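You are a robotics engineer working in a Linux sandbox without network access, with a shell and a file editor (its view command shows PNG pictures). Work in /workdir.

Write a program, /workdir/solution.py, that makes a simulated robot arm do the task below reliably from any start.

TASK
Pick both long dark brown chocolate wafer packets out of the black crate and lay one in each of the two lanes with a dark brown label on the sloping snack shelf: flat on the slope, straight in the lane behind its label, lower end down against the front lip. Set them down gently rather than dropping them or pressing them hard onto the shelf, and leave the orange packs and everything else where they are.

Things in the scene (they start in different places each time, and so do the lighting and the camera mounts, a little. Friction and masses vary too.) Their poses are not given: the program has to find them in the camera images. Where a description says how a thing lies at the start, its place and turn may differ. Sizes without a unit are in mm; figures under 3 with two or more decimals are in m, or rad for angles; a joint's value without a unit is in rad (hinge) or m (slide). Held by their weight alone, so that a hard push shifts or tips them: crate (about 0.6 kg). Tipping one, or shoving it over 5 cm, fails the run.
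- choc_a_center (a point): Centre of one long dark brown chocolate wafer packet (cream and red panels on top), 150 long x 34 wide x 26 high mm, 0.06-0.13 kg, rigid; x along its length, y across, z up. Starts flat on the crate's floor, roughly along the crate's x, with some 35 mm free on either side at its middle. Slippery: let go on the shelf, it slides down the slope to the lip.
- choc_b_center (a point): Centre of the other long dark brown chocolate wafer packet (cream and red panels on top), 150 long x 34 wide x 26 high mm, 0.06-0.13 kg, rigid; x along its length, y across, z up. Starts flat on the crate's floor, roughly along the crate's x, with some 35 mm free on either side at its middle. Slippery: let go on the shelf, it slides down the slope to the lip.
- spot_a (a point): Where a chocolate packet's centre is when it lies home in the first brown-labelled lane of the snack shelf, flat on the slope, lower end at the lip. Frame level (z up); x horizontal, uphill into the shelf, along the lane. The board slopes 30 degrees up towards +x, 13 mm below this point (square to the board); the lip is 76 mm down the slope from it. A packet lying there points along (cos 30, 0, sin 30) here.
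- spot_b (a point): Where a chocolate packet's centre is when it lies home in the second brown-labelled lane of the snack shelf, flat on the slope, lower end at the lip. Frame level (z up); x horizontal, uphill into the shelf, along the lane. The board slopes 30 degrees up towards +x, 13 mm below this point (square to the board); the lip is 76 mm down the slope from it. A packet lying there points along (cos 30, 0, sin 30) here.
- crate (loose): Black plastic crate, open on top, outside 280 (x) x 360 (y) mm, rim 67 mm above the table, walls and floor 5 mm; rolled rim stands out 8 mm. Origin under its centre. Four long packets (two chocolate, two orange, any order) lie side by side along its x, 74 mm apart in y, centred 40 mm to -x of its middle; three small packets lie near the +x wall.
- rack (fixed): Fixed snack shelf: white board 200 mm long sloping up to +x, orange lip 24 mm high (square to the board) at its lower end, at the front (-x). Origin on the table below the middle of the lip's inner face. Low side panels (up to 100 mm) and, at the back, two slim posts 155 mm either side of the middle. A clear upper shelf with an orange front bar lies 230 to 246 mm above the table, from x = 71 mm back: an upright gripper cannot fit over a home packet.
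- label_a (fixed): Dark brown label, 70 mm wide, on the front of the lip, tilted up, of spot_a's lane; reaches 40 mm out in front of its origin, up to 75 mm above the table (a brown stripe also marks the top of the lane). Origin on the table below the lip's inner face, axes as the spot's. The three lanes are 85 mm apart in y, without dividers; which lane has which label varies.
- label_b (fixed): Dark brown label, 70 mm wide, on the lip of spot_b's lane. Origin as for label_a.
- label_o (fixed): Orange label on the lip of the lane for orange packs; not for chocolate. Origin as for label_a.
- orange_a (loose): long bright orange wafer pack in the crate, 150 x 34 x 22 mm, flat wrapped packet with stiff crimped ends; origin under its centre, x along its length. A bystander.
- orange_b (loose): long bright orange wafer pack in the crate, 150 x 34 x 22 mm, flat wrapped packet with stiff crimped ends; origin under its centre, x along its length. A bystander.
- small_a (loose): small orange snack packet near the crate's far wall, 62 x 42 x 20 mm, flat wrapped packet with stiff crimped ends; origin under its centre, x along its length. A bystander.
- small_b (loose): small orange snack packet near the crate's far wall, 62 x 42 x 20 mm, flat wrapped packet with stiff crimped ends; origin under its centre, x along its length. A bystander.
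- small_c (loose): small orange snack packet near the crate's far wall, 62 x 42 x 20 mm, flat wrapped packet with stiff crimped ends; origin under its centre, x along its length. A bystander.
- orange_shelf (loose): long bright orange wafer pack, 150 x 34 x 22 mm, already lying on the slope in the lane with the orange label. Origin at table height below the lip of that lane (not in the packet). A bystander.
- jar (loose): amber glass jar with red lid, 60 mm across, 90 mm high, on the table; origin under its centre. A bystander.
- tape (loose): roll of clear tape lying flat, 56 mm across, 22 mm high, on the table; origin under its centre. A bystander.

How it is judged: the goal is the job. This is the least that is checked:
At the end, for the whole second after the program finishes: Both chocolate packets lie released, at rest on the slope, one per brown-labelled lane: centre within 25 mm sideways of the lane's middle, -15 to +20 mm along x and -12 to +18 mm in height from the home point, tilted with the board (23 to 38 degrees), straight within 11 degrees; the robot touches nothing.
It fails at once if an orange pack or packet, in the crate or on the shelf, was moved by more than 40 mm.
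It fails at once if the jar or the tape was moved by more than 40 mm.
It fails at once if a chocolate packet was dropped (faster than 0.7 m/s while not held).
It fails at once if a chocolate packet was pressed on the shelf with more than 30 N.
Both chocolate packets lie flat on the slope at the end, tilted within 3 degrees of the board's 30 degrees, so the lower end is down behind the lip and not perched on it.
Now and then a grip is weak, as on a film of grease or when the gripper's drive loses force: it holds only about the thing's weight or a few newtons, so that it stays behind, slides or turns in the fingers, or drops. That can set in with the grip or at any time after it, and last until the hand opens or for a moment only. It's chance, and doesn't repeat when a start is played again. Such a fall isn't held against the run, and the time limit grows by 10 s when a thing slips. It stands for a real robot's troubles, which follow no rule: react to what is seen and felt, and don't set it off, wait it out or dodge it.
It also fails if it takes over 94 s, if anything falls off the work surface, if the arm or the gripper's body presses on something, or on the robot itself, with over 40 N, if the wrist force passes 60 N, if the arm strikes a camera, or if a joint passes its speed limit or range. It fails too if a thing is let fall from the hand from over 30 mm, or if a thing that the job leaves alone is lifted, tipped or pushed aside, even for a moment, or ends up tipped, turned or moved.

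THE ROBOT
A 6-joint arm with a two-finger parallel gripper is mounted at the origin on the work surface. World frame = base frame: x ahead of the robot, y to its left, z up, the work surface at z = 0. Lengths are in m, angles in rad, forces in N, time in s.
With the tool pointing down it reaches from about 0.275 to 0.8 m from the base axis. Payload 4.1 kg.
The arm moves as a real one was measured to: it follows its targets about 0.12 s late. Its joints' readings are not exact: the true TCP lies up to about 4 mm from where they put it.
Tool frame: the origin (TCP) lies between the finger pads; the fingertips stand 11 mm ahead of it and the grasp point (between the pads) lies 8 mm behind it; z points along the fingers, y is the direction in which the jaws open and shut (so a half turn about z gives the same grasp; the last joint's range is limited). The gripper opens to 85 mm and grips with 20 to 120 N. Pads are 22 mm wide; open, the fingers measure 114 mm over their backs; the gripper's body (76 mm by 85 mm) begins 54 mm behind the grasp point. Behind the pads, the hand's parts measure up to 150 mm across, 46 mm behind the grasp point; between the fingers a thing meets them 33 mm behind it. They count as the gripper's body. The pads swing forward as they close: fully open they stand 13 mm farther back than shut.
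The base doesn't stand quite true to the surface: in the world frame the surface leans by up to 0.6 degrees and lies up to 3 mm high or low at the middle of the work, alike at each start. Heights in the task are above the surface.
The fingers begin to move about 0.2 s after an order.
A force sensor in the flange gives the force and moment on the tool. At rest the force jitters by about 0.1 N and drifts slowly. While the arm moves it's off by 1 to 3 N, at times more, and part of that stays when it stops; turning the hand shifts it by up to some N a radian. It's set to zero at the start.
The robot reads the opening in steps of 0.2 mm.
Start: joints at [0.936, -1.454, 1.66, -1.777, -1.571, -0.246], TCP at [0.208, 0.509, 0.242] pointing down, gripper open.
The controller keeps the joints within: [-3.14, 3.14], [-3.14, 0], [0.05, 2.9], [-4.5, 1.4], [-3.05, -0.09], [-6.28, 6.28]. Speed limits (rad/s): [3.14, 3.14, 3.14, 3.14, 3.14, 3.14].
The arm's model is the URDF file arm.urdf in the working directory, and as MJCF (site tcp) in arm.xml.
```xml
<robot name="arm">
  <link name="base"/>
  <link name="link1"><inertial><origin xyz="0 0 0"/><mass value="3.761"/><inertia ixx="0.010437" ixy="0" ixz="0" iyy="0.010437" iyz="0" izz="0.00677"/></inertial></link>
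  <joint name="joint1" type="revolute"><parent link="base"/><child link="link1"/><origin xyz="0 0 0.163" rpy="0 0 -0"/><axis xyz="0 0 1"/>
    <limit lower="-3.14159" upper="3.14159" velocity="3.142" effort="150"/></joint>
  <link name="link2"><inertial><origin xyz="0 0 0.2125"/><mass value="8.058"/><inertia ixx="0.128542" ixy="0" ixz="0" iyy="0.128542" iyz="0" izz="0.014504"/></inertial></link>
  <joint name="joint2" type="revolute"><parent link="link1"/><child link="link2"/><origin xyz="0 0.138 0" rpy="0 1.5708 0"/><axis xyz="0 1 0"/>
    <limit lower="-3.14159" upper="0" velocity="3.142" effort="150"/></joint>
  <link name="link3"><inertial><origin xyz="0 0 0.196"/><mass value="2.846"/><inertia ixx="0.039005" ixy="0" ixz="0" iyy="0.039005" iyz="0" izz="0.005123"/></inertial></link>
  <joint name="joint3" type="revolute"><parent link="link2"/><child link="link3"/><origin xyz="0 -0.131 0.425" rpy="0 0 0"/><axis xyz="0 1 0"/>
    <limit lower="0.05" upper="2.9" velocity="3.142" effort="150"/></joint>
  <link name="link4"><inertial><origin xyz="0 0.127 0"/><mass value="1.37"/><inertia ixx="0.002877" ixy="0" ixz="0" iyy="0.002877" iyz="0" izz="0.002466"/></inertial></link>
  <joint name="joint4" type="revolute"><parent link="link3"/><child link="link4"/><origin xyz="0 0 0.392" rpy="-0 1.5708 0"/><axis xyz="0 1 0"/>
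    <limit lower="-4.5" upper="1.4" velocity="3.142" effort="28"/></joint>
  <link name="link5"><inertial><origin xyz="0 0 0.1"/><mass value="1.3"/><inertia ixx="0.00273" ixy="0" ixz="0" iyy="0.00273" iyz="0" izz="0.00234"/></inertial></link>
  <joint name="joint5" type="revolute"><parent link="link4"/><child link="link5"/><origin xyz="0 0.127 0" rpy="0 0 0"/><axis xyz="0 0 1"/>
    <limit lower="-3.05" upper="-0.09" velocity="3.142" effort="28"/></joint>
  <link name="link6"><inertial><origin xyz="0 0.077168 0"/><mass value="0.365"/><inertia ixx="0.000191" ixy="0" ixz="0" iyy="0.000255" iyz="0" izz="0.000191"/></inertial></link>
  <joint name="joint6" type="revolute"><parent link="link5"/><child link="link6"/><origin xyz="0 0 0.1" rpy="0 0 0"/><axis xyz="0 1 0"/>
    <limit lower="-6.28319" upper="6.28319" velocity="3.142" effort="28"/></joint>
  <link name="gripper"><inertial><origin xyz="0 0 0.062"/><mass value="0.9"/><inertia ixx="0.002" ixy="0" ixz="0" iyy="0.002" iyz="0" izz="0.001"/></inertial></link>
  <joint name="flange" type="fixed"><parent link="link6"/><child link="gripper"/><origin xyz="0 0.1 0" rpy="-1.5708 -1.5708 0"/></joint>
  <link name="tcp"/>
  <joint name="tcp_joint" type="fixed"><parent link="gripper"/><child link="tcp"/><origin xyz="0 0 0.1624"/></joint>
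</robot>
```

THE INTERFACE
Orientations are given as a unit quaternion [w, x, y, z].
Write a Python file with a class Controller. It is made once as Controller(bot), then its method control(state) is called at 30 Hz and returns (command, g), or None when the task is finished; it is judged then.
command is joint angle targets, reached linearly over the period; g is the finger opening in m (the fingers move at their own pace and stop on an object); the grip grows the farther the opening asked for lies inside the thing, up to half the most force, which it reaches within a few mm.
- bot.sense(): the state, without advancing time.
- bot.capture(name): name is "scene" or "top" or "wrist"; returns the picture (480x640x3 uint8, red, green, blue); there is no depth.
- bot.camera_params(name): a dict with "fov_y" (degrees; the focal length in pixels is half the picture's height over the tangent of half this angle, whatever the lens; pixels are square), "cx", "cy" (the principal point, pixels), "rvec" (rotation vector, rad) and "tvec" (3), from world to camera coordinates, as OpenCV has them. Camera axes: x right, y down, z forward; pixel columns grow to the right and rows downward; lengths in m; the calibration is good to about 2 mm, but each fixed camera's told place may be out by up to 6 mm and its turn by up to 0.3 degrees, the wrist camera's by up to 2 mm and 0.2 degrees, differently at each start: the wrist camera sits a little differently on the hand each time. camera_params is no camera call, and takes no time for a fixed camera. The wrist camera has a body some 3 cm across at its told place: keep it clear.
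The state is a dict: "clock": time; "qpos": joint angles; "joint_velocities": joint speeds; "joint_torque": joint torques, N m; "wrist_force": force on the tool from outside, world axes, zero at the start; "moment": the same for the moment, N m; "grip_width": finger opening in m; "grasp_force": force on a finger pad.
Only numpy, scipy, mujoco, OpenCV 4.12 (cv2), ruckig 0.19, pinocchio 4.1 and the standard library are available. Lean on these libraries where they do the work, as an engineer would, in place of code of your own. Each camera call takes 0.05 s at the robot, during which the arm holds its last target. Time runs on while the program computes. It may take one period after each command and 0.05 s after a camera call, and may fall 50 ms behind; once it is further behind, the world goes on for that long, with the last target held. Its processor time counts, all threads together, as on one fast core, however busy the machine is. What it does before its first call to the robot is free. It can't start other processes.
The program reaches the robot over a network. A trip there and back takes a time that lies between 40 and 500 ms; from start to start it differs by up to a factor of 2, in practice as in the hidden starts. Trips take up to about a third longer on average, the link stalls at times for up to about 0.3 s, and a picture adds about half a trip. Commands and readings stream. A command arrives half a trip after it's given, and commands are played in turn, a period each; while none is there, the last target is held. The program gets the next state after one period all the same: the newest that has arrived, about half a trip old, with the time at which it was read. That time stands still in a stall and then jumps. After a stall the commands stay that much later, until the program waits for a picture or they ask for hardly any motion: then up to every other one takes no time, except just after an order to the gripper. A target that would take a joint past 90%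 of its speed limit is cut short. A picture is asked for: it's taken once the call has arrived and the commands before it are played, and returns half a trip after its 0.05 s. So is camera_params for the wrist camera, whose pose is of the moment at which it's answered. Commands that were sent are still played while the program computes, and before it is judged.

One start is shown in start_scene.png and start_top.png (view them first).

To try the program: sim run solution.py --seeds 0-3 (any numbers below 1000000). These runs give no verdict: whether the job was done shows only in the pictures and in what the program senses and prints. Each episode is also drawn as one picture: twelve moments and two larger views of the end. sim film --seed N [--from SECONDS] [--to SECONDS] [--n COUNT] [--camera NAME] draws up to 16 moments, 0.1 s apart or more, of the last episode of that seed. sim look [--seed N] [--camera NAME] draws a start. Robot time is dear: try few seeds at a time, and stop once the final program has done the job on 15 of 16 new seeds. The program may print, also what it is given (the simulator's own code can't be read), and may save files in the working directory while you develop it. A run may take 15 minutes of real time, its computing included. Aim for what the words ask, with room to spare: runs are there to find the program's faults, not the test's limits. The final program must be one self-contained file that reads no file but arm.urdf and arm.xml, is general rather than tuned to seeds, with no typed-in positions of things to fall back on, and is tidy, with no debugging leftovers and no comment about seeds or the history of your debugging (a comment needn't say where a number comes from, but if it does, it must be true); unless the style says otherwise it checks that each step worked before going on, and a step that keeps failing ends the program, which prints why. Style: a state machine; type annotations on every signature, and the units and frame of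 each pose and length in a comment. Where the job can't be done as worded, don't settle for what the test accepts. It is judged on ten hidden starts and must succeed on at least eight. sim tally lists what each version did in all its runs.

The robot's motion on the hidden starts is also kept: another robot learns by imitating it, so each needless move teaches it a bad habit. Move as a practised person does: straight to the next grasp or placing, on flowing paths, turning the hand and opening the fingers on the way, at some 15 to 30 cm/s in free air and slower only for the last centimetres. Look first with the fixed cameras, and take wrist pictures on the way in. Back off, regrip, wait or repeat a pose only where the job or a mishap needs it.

View /workdir/start_scene.png

View /workdir/start_top.png

```bash
cd /workdir; ls -la; cat arm.xml; sim --help; sim run --help; sim look --help; sim film --help; nproc
```

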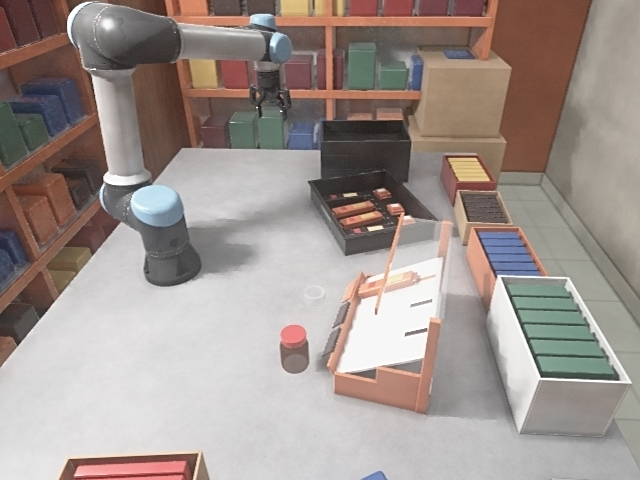

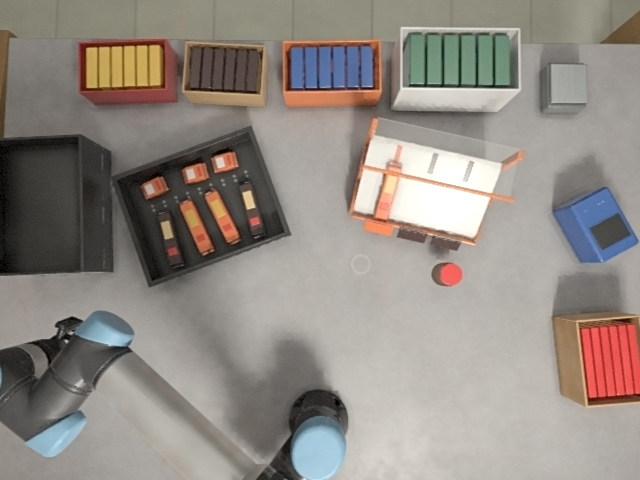

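```text
total 784
drwxr-xr-x  3 agent agent   4096 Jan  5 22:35 .
drwxr-xr-x 23 root  root    4096 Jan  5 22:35 ..
-rw-r--r--  1 agent agent   2853 Jan  1  1970 arm.urdf
-rw-r--r--  1 agent agent   1908 Jan  1  1970 arm.xml
drwxr-xr-x  2 agent agent   4096 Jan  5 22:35 pics
-rw-r--r--  1 agent agent 402537 Jan  1  1970 start_scene.png
-rw-r--r--  1 agent agent 376640 Jan  1  1970 start_top.png
<mujoco model="arm">
  <compiler angle="radian" eulerseq="XYZ"/>
  <worldbody>
    <body name="link1" pos="0 0 0.163" euler="0 0 -0">
      <joint name="joint1" axis="0 0 1" range="-3.14159 3.14159" armature="2.92"/>
      <inertial pos="0 0 0" mass="3.761" fullinertia="0.010437 0.010437 0.00677 0 0 0"/>
      <body name="link2" pos="0 0.138 0" euler="0 1.5708 0">
        <joint name="joint2" axis="0 1 0" range="-3.14159 0" armature="2.92"/>
        <inertial pos="0 0 0.2125" mass="8.058" fullinertia="0.128542 0.128542 0.014504 0 0 0"/>
        <body name="link3" pos="0 -0.131 0.425" euler="0 0 0">
          <joint name="joint3" axis="0 1 0" range="0.05 2.9" armature="2.59"/>
          <inertial pos="0 0 0.196" mass="2.846" fullinertia="0.039005 0.039005 0.005123 0 0 0"/>
          <body name="link4" pos="0 0 0.392" euler="-0 1.5708 0">
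            <joint name="joint4" axis="0 1 0" range="-4.5 1.4" armature="0.302"/>
            <inertial pos="0 0.127 0" mass="1.37" fullinertia="0.002877 0.002877 0.002466 0 0 0"/>
            <body name="link5" pos="0 0.127 0" euler="0 0 0">
              <joint name="joint5" axis="0 0 1" range="-3.05 -0.09" armature="0.297"/>
              <inertial pos="0 0 0.1" mass="1.3" fullinertia="0.00273 0.00273 0.00234 0 0 0"/>
              <body name="link6" pos="0 0 0.1" euler="0 0 0">
                <joint name="joint6" axis="0 1 0" range="-6.28319 6.28319" armature="0.292"/>
                <inertial pos="0 0.077168 0" mass="0.365" fullinertia="0.000191 0.000255 0.000191 0 0 0"/>
                <body name="gripper" pos="0 0.1 0" euler="-1.5708 -1.5708 0">
                  <inertial pos="0 0 0.062" mass="0.9" diaginertia="0.002 0.002 0.001"/>
                  <site name="tcp" pos="0 0 0.1624"/>
                </body>
              </body>
            </body>
          </body>
        </body>
      </body>
    </body>
  </worldbody>
</mujoco>usage: sim [-h] {run,look,film,tally} ...

positional arguments:
  {run,look,film,tally}

options:
  -h, --help            show this help message and exit
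usage: sim run [-h] [--seeds SEEDS] [--film] program

positional arguments:
  program

options:
  -h, --help     show this help message and exit
  --seeds SEEDS
  --film
usage: sim look [-h] [--seed SEED] [--camera CAMERA]

options:
  -h, --help       show this help message and exit
  --seed SEED
  --camera CAMERA
usage: sim film [-h] [--seed SEED] [--from START] [--to STOP] [--n N]
                [--camera CAMERA]

options:
  -h, --help       show this help message and exit
  --seed SEED
  --from START
  --to STOP
  --n N
  --camera CAMERA
4
```

```bash
cd /workdir; for s in 1 2 3 4 5 6; do sim look --seed $s --camera top; done; sim look --seed 1 --camera wrist; sim look --seed 1 --camera scene; sim look --seed 1; ls -la pics; sim tally; python -c "import cv2,matplotlib"
```

```text
picture: /workdir/pics/look_1.png
picture: /workdir/pics/look_2.png
picture: /workdir/pics/look_3.png
picture: /workdir/pics/look_4.png
picture: /workdir/pics/look_5.png
picture: /workdir/pics/look_6.png
picture: /workdir/pics/look_7.png
picture: /workdir/pics/look_8.png
picture: /workdir/pics/look_9.png
total 3424
drwxr-xr-x 2 agent agent   4096 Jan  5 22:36 .
drwxr-xr-x 3 agent agent   4096 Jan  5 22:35 ..
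-rw-r--r-- 1 agent agent 377782 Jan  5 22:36 look_1.png
-rw-r--r-- 1 agent agent 375096 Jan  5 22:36 look_2.png
-rw-r--r-- 1 agent agent 373014 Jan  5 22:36 look_3.png
-rw-r--r-- 1 agent agent 371968 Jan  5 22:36 look_4.png
-rw-r--r-- 1 agent agent 377005 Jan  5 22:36 look_5.png
-rw-r--r-- 1 agent agent 371835 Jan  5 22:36 look_6.png
-rw-r--r-- 1 agent agent 408862 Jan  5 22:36 look_7.png
-rw-r--r-- 1 agent agent 412718 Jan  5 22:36 look_8.png
-rw-r--r-- 1 agent agent 412718 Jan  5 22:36 look_9.png
no runs yet
Traceback (most recent call last):
  File "<string>", line 1, in <module>
    import cv2,matplotlib
ModuleNotFoundError: No module named 'matplotlib'
```

```bash
cd /workdir; python -c "
import cv2,numpy as np
I=[cv2.imread(f'pics/look_{i}.png') for i in range(1,10)]
cv2.imwrite('m.png',np.vstack([np.hstack(I[0:3]),np.hstack(I[3:6]),np.hstack(I[6:9])]))
a=cv2.imread('start_top.png')
cv2.imwrite('z.png',cv2.resize(a[100:300,100:540],None,fx=4,fy=4,interpolation=cv2.INTER_CUBIC))
"
```

View /workdir/m.png

View /workdir/z.png

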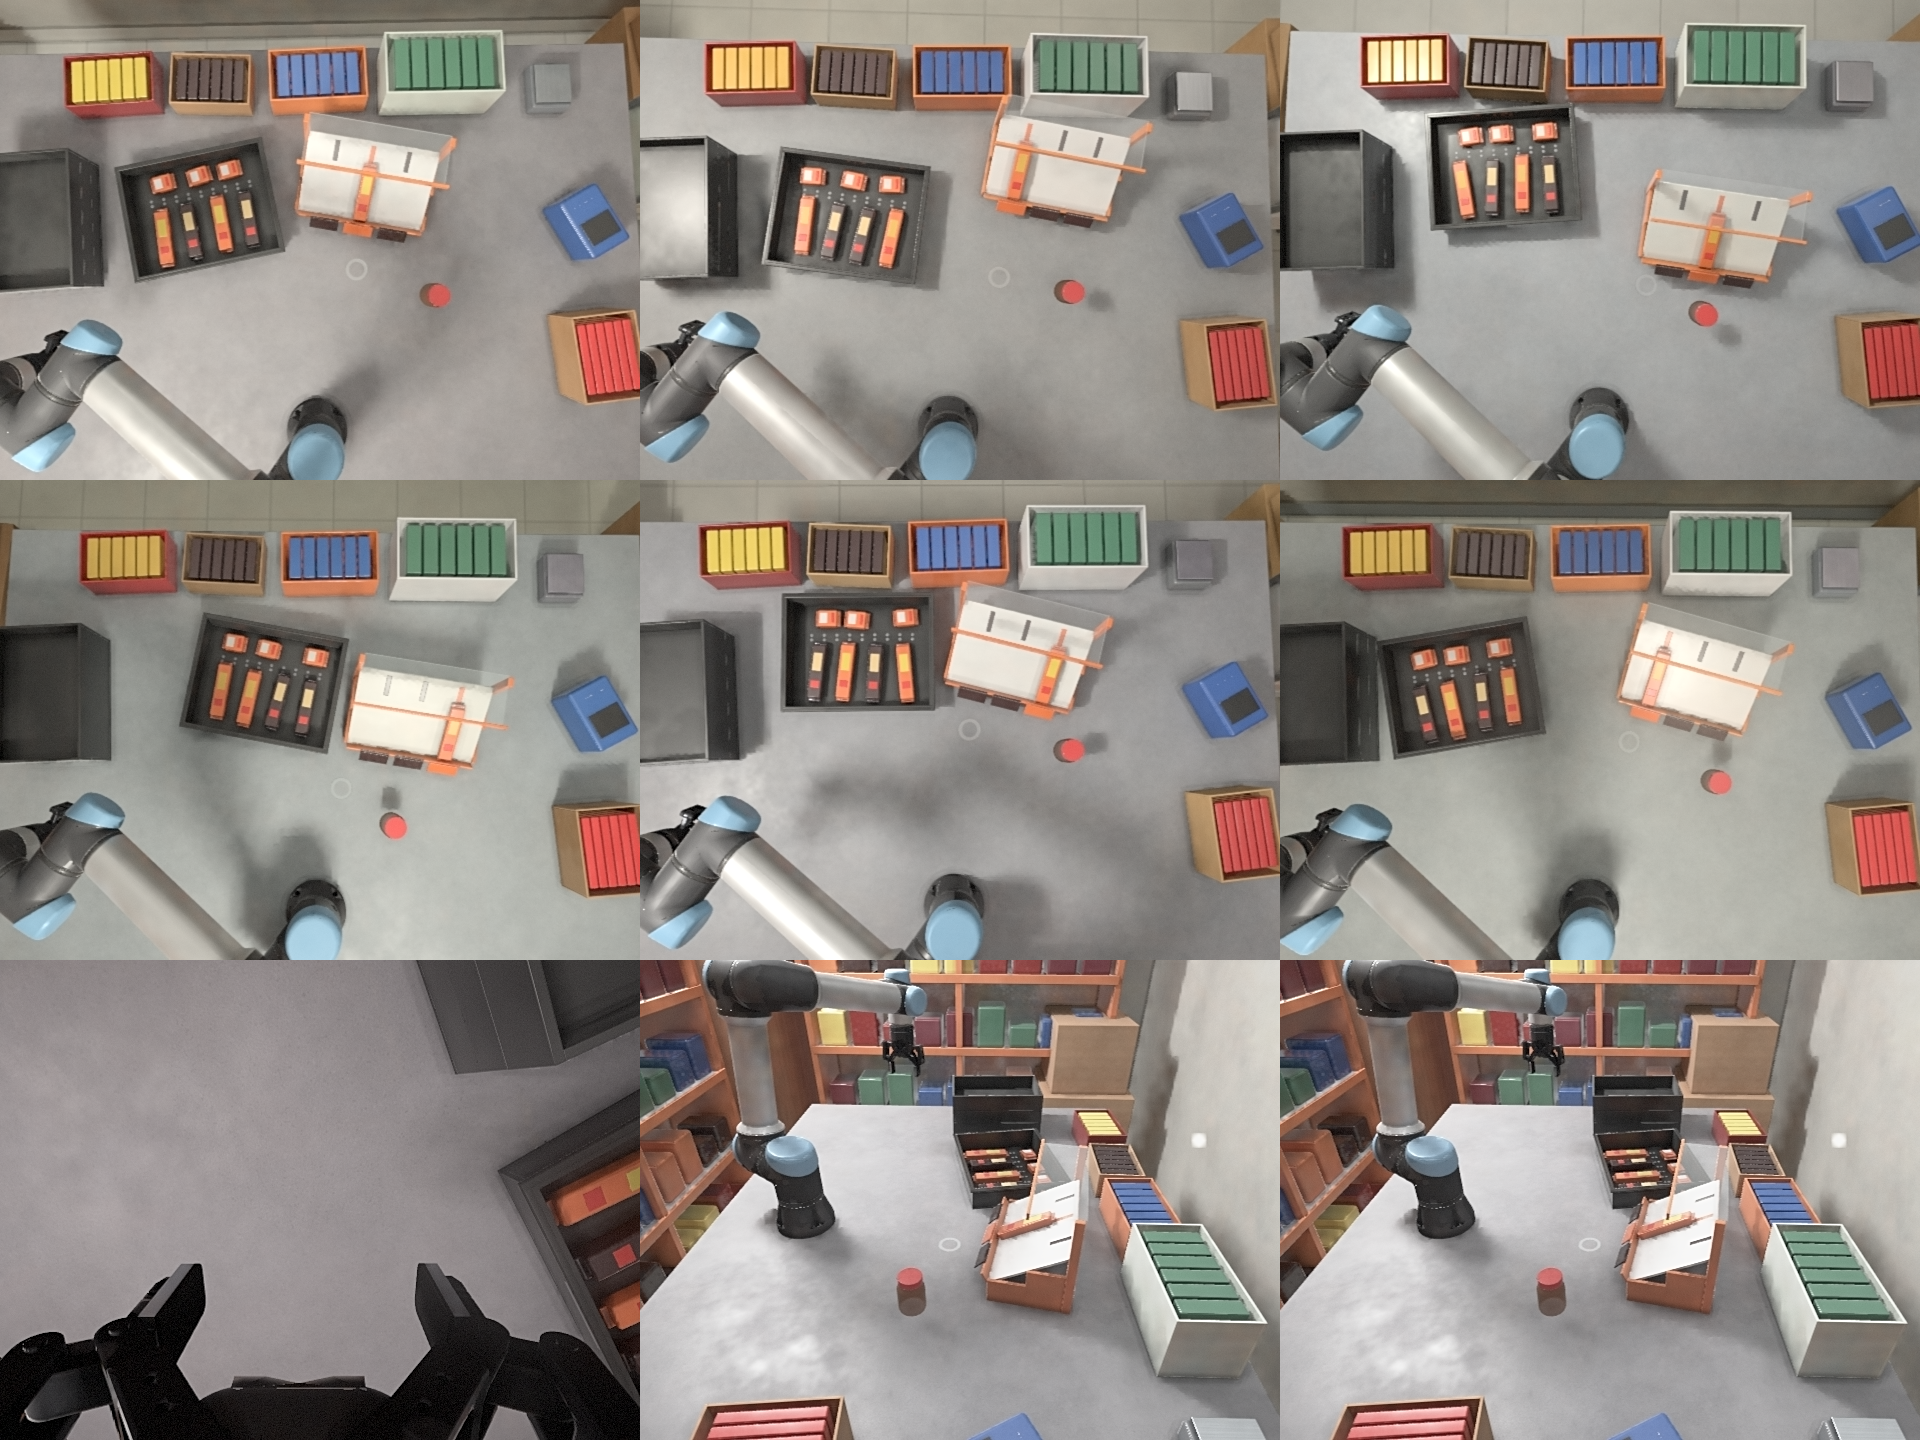

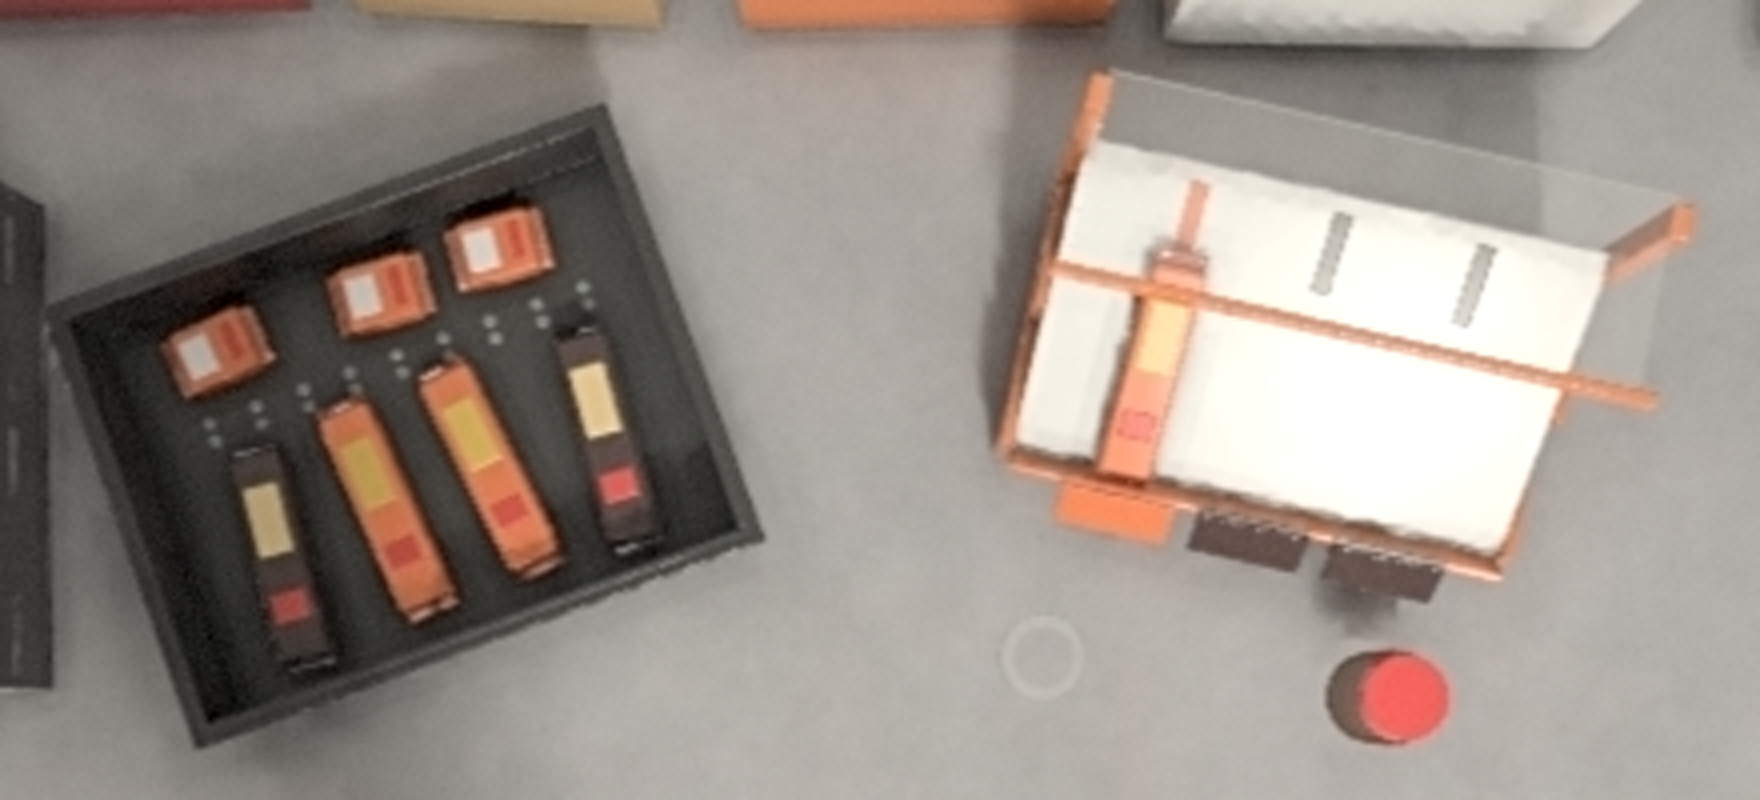

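```bash
cd /workdir; mkdir -p data; cat > probe.py <<'E'
import numpy as np, pickle, time, os
class Controller:
    def __init__(s,bot):
        s.bot=bot
    def control(s,st):
        d={'st':st}
        for n in ('top','scene','wrist'):
            t=s.bot.sense()['clock']
            d[n]=s.bot.capture(n); d[n+'_p']=s.bot.camera_params(n)
            print(n,t,s.bot.sense()['clock'],d[n+'_p'])
        print(st)
        pickle.dump(d,open(f'/workdir/data/p_{int(abs(d["top_p"]["tvec"][0])*1e7)}.pkl','wb'))
        return None
E
sim run probe.py --seeds 0-3; ls -la data
```

```text
seed 0: ran (2.68 s)
  peaks (forces smoothed over 0.04 s; joint_speed as a share of its limit): {'wrist_N': 0.02, 'joint_speed': 0.0}
  printed:
    top 0.0 0.2667 {'fov_y': 52.97951349635921, 'cx': 315.85760687603727, 'cy': 243.43569703332608, 'rvec': array([ 2.17079643, -2.18712277,  0.08364851]), 'tvec': array([-0.00956004,  0.46409265,  1.19099902])}
    scene 0.2667 0.6583 {'fov_y': 54.83371613418792, 'cx': 329.9969287462571, 'cy': 239.381769003439, 'rvec': array([ 2.18196806,  0.02290444, -0.00617056]), 'tvec': array([-0.44737726,  0.060142  ,  1.26335096])}
    wrist 0.6583 1.2667 {'fov_y': 67.27111722128234, 'cx': 325.262840727247, 'cy': 237.2298561914466, 'rvec': array([-2.79208645,  0.55148785,  0.08343917]), 'tvec': array([-0.00481087,  0.48659546,  0.54253112])}
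    {'clock': 0.0, 'qpos': array([ 0.935892, -1.4535  ,  1.660008, -1.777296, -1.5708  , -0.246108]), 'joint_velocities': array([ 0.00064682, -0.00023007, -0.00204346, -0.0003963 , -0.00186543,
           -0.00036283]), 'joint_torque': array([ 1.62164746e-01, -2.80572994e+01, -2.26642014e+01, -2.51886060e+00,
           -4.21129773e-03,  2.29749167e-03]), 'wrist_force': array([0., 0., 0.]), 'moment': array([-7.32330783e-05, -1.03041281e-03,  6.23307424e-04]), 'grasp_force': 0.0, 'grip_width': 0.085481}
seed 1: ran (2.78 s)
  peaks (forces smoothed over 0.04 s; joint_speed as a share of its limit): {'wrist_N': 0.02, 'joint_speed': 0.0}
  printed:
    top 0.0 0.2833 {'fov_y': 52.97951349635921, 'cx': 315.85760687603727, 'cy': 243.43569703332608, 'rvec': array([ 2.15035422, -2.19547173,  0.08992033]), 'tvec': array([0.00938251, 0.45791593, 1.2100445 ])}
    scene 0.2833 0.7167 {'fov_y': 54.83371613418792, 'cx': 329.9969287462571, 'cy': 239.381769003439, 'rvec': array([ 2.14460043,  0.03734706, -0.00443956]), 'tvec': array([-0.44552214,  0.05817577,  1.26183097])}
    wrist 0.7167 1.3583 {'fov_y': 67.27111722128234, 'cx': 325.262840727247, 'cy': 237.2298561914466, 'rvec': array([-2.79208663,  0.55148773,  0.08343892]), 'tvec': array([-0.00481212,  0.48659565,  0.54253014])}
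    {'clock': 0.0, 'qpos': array([ 0.935904, -1.4535  ,  1.659996, -1.777308, -1.5708  , -0.246096]), 'joint_velocities': array([-0.00035277,  0.00047457, -0.00183026,  0.00014514,  0.00091612,
            0.00089842]), 'joint_torque': array([ 1.63426020e-01, -2.80649263e+01, -2.26613228e+01, -2.51799685e+00,
            2.21587353e-03,  5.38726786e-03]), 'wrist_force': array([0., 0., 0.]), 'moment': array([0.01194307, 0.00796159, 0.00450028]), 'grasp_force': 0.0, 'grip_width': 0.085481}
seed 2: ran (2.34 s)
  peaks (forces smoothed over 0.04 s; joint_speed as a share of its limit): {'wrist_N': 0.02, 'joint_speed': 0.0}
  printed:
    top 0.0 0.2083 {'fov_y': 52.97951349635921, 'cx': 315.85760687603727, 'cy': 243.43569703332608, 'rvec': array([ 2.20167926, -2.17347276,  0.1140698 ]), 'tvec': array([-0.01985228,  0.46434289,  1.21801713])}
    scene 0.2083 0.5083 {'fov_y': 54.83371613418792, 'cx': 329.9969287462571, 'cy': 239.381769003439, 'rvec': array([ 2.18365649e+00,  9.05737855e-04, -2.71376993e-02]), 'tvec': array([-0.45631282,  0.06102946,  1.25199273])}
    wrist 0.5083 0.9583 {'fov_y': 67.27111722128234, 'cx': 325.262840727247, 'cy': 237.2298561914466, 'rvec': array([-2.79208676,  0.55148743,  0.08343897]), 'tvec': array([-0.00481319,  0.48659782,  0.5425293 ])}
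    {'clock': 0.0, 'qpos': array([ 0.935904, -1.4535  ,  1.660008, -1.777296, -1.5708  , -0.246096]), 'joint_velocities': array([-0.00053303, -0.00042792,  0.0003233 ,  0.00072684,  0.00021571,
           -0.00142571]), 'joint_torque': array([ 1.62185640e-01, -2.80700532e+01, -2.26644287e+01, -2.51897655e+00,
           -3.68354074e-03, -4.21864980e-03]), 'wrist_force': array([0., 0., 0.]), 'moment': array([-0.00018334,  0.00173507,  0.0013084 ]), 'grasp_force': 0.0, 'grip_width': 0.085481}
seed 3: ran (2.18 s)
  peaks (forces smoothed over 0.04 s; joint_speed as a share of its limit): {'wrist_N': 0.01, 'joint_speed': 0.0}
  printed:
    top 0.0 0.1917 {'fov_y': 52.97951349635921, 'cx': 315.85760687603727, 'cy': 243.43569703332608, 'rvec': array([ 2.21112525, -2.16067785,  0.04382244]), 'tvec': array([0.00326749, 0.44256898, 1.22908887])}
    scene 0.1917 0.425 {'fov_y': 54.83371613418792, 'cx': 329.9969287462571, 'cy': 239.381769003439, 'rvec': array([ 2.18050383,  0.03188656, -0.01341996]), 'tvec': array([-0.45503638,  0.04407214,  1.26762381])}
    wrist 0.425 0.8083 {'fov_y': 67.27111722128234, 'cx': 325.262840727247, 'cy': 237.2298561914466, 'rvec': array([-2.79208665,  0.55148744,  0.08343889]), 'tvec': array([-0.00481168,  0.48659599,  0.54253059])}
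    {'clock': 0.0, 'qpos': array([ 0.935904, -1.4535  ,  1.659996, -1.777296, -1.5708  , -0.246096]), 'joint_velocities': array([-0.00077108,  0.00094199, -0.00043772,  0.00101458, -0.00094571,
           -0.00108626]), 'joint_torque': array([ 1.57317636e-01, -2.80786669e+01, -2.26657391e+01, -2.51245130e+00,
           -9.38916694e-04, -8.63093806e-04]), 'wrist_force': array([0., 0., 0.]), 'moment': array([-0.00940212,  0.00147263,  0.00716747]), 'grasp_force': 0.0, 'grip_width': 0.085481}
4 run
total 10824
drwxr-xr-x 2 agent agent    4096 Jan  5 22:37 .
drwxr-xr-x 4 agent agent    4096 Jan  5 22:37 ..
-rw-r--r-- 1 agent agent 2766098 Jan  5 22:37 p_198522.pkl
-rw-r--r-- 1 agent agent 2766098 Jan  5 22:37 p_32674.pkl
-rw-r--r-- 1 agent agent 2766098 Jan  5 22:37 p_93825.pkl
-rw-r--r-- 1 agent agent 2766098 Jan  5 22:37 p_95600.pkl
```

```bash
cd /workdir; cd data; mv p_95600.pkl s0.pkl; mv p_93825.pkl s1.pkl; mv p_198522.pkl s2.pkl; mv p_32674.pkl s3.pkl; cd ..; cat > u.py <<'E'
import numpy as np, cv2, pickle, mujoco
np.set_printoptions(precision=4,suppress=True,linewidth=150)
def load(i): return pickle.load(open(f'data/s{i}.pkl','rb'))
class Cam:
    def __init__(s,p):
        s.f=240/np.tan(np.radians(p['fov_y'])/2); s.c=np.array([p['cx'],p['cy']]); s.R=cv2.Rodrigues(np.array(p['rvec']))[0]; s.t=np.array(p['tvec']); s.o=-s.R.T@s.t
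    def proj(s,P):
        Q=np.asarray(P)@s.R.T+s.t; return Q[...,:2]/Q[...,2:]*s.f+s.c
    def ray(s,uv):
        uv=np.asarray(uv,float); return np.concatenate([(uv-s.c)/s.f,np.ones(uv.shape[:-1]+(1,))],-1)@s.R
    def back(s,uv,z):
        d=s.ray(uv); return s.o+d*((z-s.o[2])/d[...,2:])
m=mujoco.MjModel.from_xml_path('arm.xml'); D=mujoco.MjData(m)
def fk(q):
    D.qpos[:]=q; mujoco.mj_kinematics(m,D); return D.site_xpos[0].copy(),D.site_xmat[0].reshape(3,3).copy()
E
python -c "
from u import *
for i in range(4):
  d=load(i)
  for n in('top','scene','wrist'): c=Cam(d[n+'_p']); print(n,c.o,c.R[2],c.f)
p,R=fk(d['st']['qpos']); print(p,R); print(R.T@(c.o-p)); print(R.T@c.R.T)
d=load(1)
cv2.imwrite('z.png',np.vstack([cv2.resize(d['scene'][140:370,270:500,::-1],None,fx=6,fy=6,interpolation=cv2.INTER_CUBIC)]))
cv2.imwrite('z2.png',np.vstack([cv2.resize(d['top'][100:260,280:470,::-1],None,fx=8,fy=8,interpolation=cv2.INTER_CUBIC)]))
"
```

View /workdir/z.png

View /workdir/z2.png

```text
top [ 0.3673 -0.0167  1.2242] [ 0.08    0.003  -0.9968] 481.5811193521456
scene [ 0.4629 -0.9915  0.7762] [-0.013   0.8188 -0.5739] 462.6736962831247
wrist [0.2422 0.5764 0.3745] [-0.1124 -0.2734 -0.9553] 360.74312152297665
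top [ 0.3488 -0.0065  1.2459] [ 0.0888  0.0052 -0.996 ] 481.5811193521456
scene [ 0.4663 -1.015   0.7392] [-0.0178  0.8395 -0.5431] 462.6736962831247
wrist [0.2422 0.5764 0.3745] [-0.1124 -0.2734 -0.9553] 360.74312152297665
top [0.36   0.0099 1.2529] [ 0.0845 -0.0192 -0.9962] 481.5811193521456
scene [ 0.4817 -0.9839  0.7612] [-0.0199  0.8178 -0.5751] 462.6736962831247
wrist [0.2422 0.5764 0.3744] [-0.1124 -0.2734 -0.9553] 360.74312152297665
top [ 0.3741 -0.0061  1.2516] [ 0.055   0.0158 -0.9984] 481.5811193521456
scene [ 0.4815 -1.0007  0.7633] [-0.0217  0.8194 -0.5728] 462.6736962831247
wrist [0.2422 0.5764 0.3745] [-0.1124 -0.2734 -0.9553] 360.74312152297665
[0.2085 0.5089 0.2423] [[ 0.3791  0.9254  0.    ]
 [ 0.9254 -0.3791 -0.    ]
 [-0.      0.     -1.    ]]
[ 0.0752  0.0056 -0.1321]
[[-0.0012 -0.9553 -0.2956]
 [ 1.     -0.0012 -0.0004]
 [ 0.0001 -0.2956  0.9553]]
```

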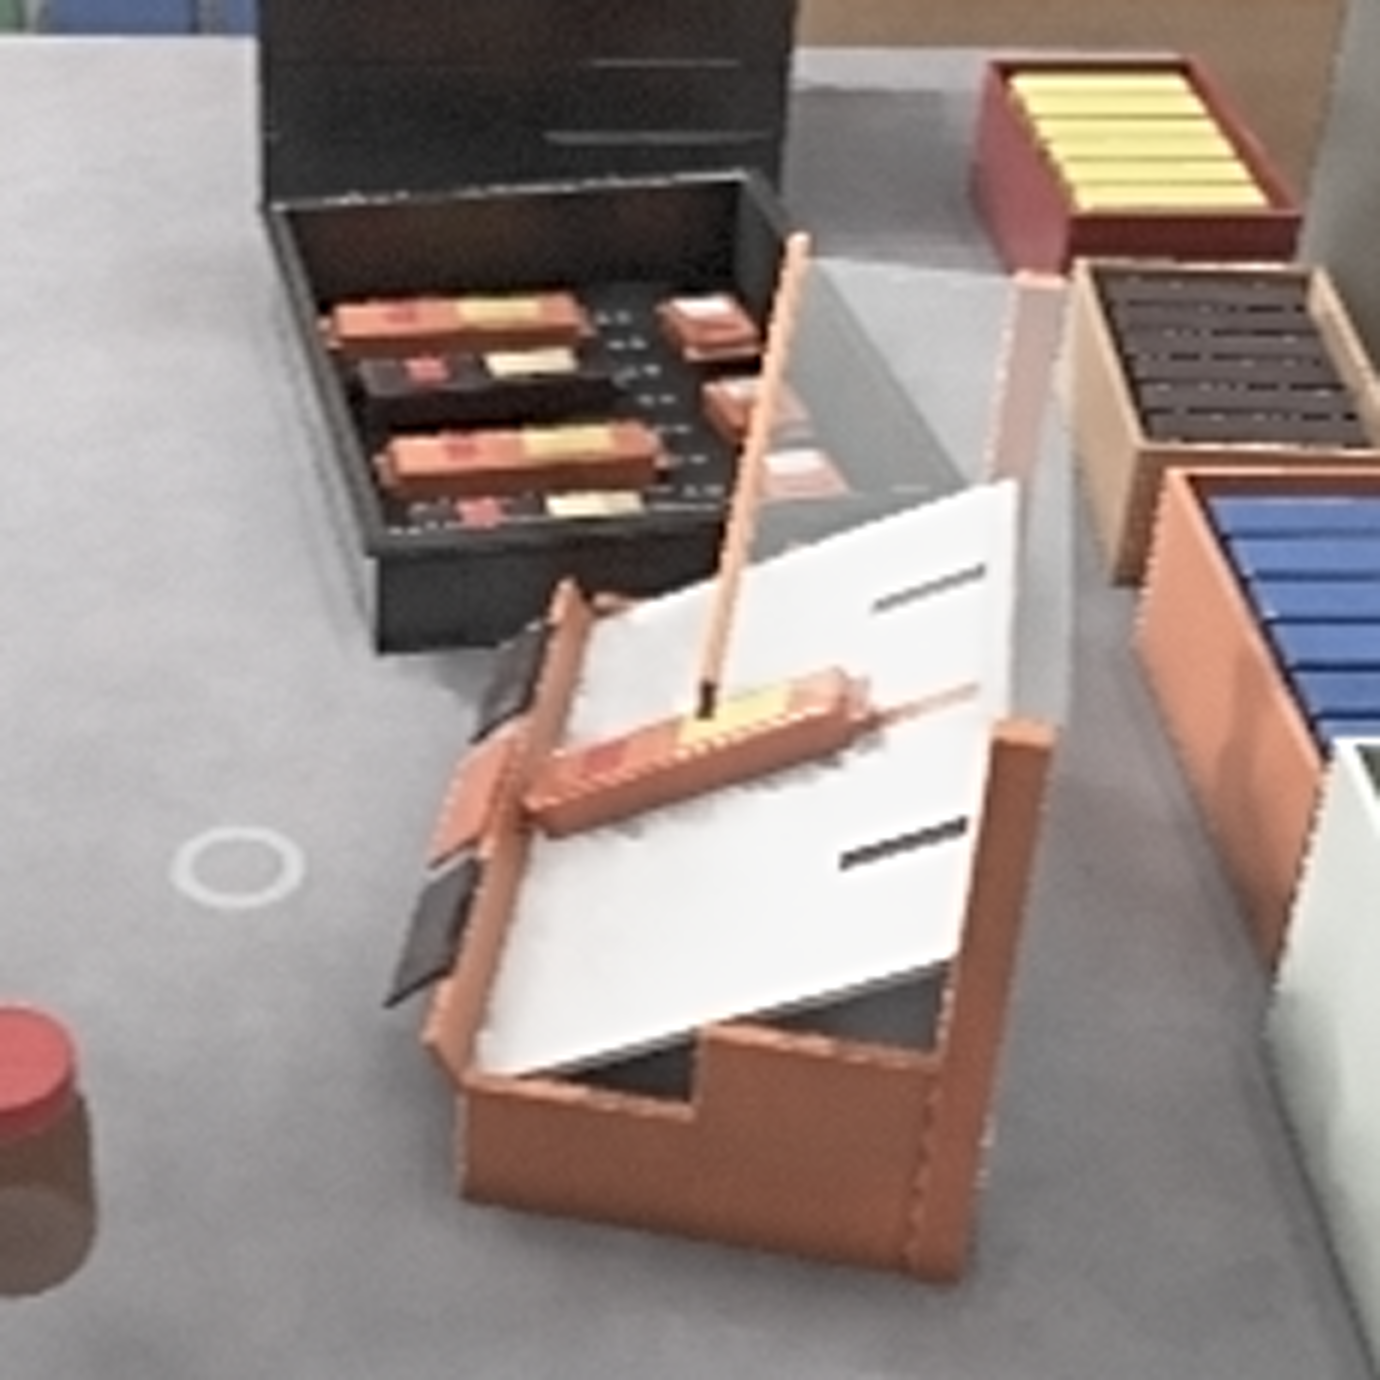

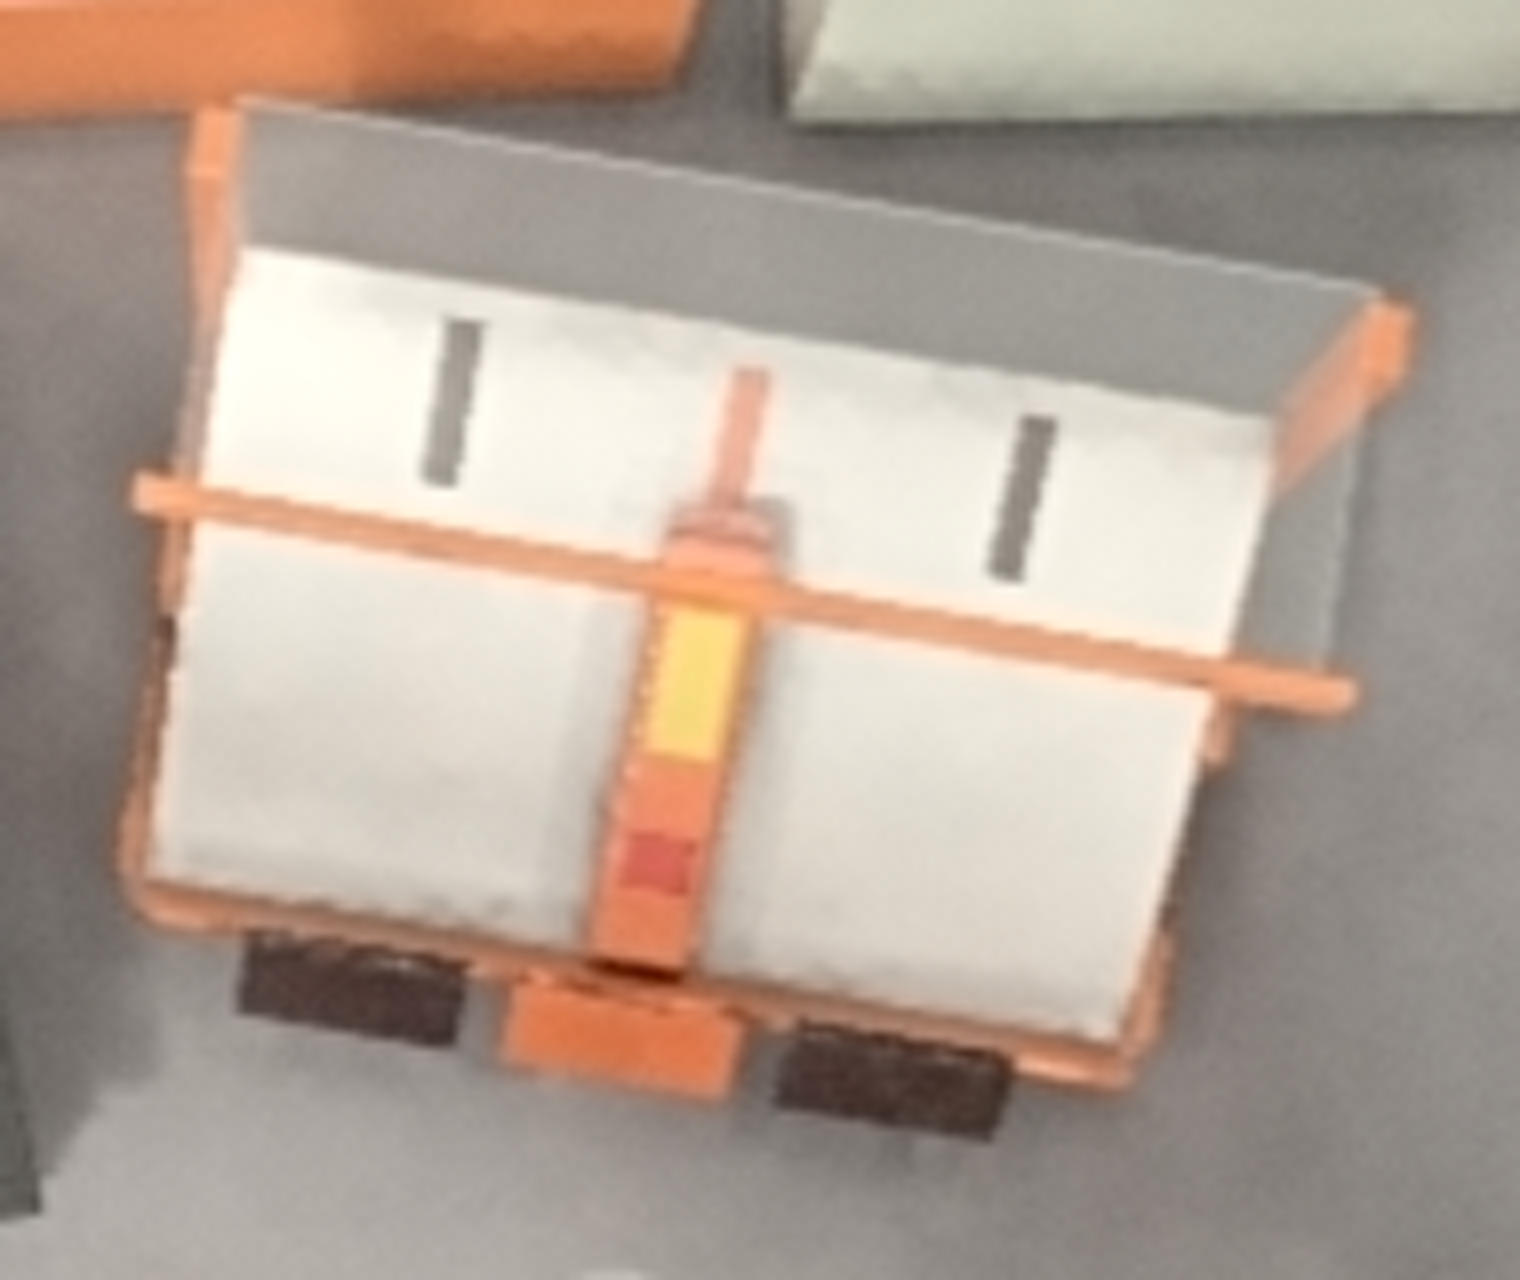

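```bash
cd /workdir; python -c "
from u import *
d=load(1); T=Cam(d['top_p']); S=Cam(d['scene_p'])
pts={'bf-':((1118,1040),(478,1080)),'bb+':((243,247),(1015,482)),'s+t':((465,320),(985,570)),'s+b':((438,487),(875,605)),'s-t':((1040,417),(965,825)),'s-b':((1005,580),(840,862)),'bar+':((135,490),(797,236)),'bar-':((1357,693),(708,685)),'lab':((992,1140),(386,1005)),'lip-':((1130,1082),(428,1040)),'lip+':((140,912),(568,582)),'bf+':((150,875),(590,625))}
P={}
for k,(a,b) in pts.items():
  a=np.array(a)/8+[280,100]-.4375; b=np.array(b)/6+[270,140]-.417
  r1=T.ray(a);r2=S.ray(b); x=np.linalg.lstsq(np.c_[r1,-r2],S.o-T.o,rcond=None)[0]
  p1=T.o+x[0]*r1;p2=S.o+x[1]*r2;P[k]=p1;print(k,p1,p2-p1)
y=P['bar+']-P['bar-'];y[2]=0;y/=np.linalg.norm(y);x=np.cross(y,[0,0,1]);o=(P['bf+']+P['bf-'])/2;o[2]=0
for k in P: print(k,(P[k]-o)@np.c_[x,y,[0,0,1]])
cv2.imwrite('z.png',cv2.resize(np.hstack([load(i)['wrist'][:,320:,::-1] for i in range(4)]),None,fx=1.5,fy=1.5))
"
```

View /workdir/z.png

```text
bf- [ 0.4855 -0.2607  0.0426] [0.0092 0.0005 0.0009]
bb+ [0.7138 0.0077 0.1429] [ 0.0067 -0.0004  0.0022]
s+t [ 0.6915 -0.0571  0.1391] [ 0.0065 -0.0003  0.002 ]
s+b [ 0.648  -0.0489  0.1152] [ 0.0093 -0.0002  0.0025]
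s-t [ 0.6591 -0.2251  0.1376] [ 0.0055 -0.0002  0.0016]
s-b [ 0.6164 -0.2175  0.1133] [ 0.0073 -0.0001  0.0017]
bar+ [0.6155 0.0364 0.2417] [ 0.0063 -0.0001  0.0017]
bar- [ 0.5546 -0.2865  0.2373] [0.0064 0.0001 0.0013]
lab [ 0.4549 -0.2201  0.0424] [0.0055 0.0004 0.0004]
lip- [ 0.4703 -0.26    0.0611] [0.0058 0.0004 0.0005]
lip+ [0.5294 0.0447 0.0642] [0.0072 0.0002 0.0011]
bf+ [0.5443 0.0422 0.0436] [0.0034 0.0001 0.0006]
bf- [-0.0008 -0.1543  0.0426]
bb+ [0.1738 0.1518 0.1429]
s+t [0.1639 0.084  0.1391]
s+b [0.1196 0.084  0.1152]
s-t [ 0.1632 -0.0871  0.1376]
s-b [ 0.1199 -0.0876  0.1133]
bar+ [0.0719 0.1618 0.2417]
bar- [ 0.0719 -0.1668  0.2373]
lab [-0.0384 -0.1201  0.0424]
lip- [-0.0159 -0.1564  0.0611]
lip+ [-0.0143  0.1539  0.0642]
bf+ [0.0008 0.1543 0.0436]
```

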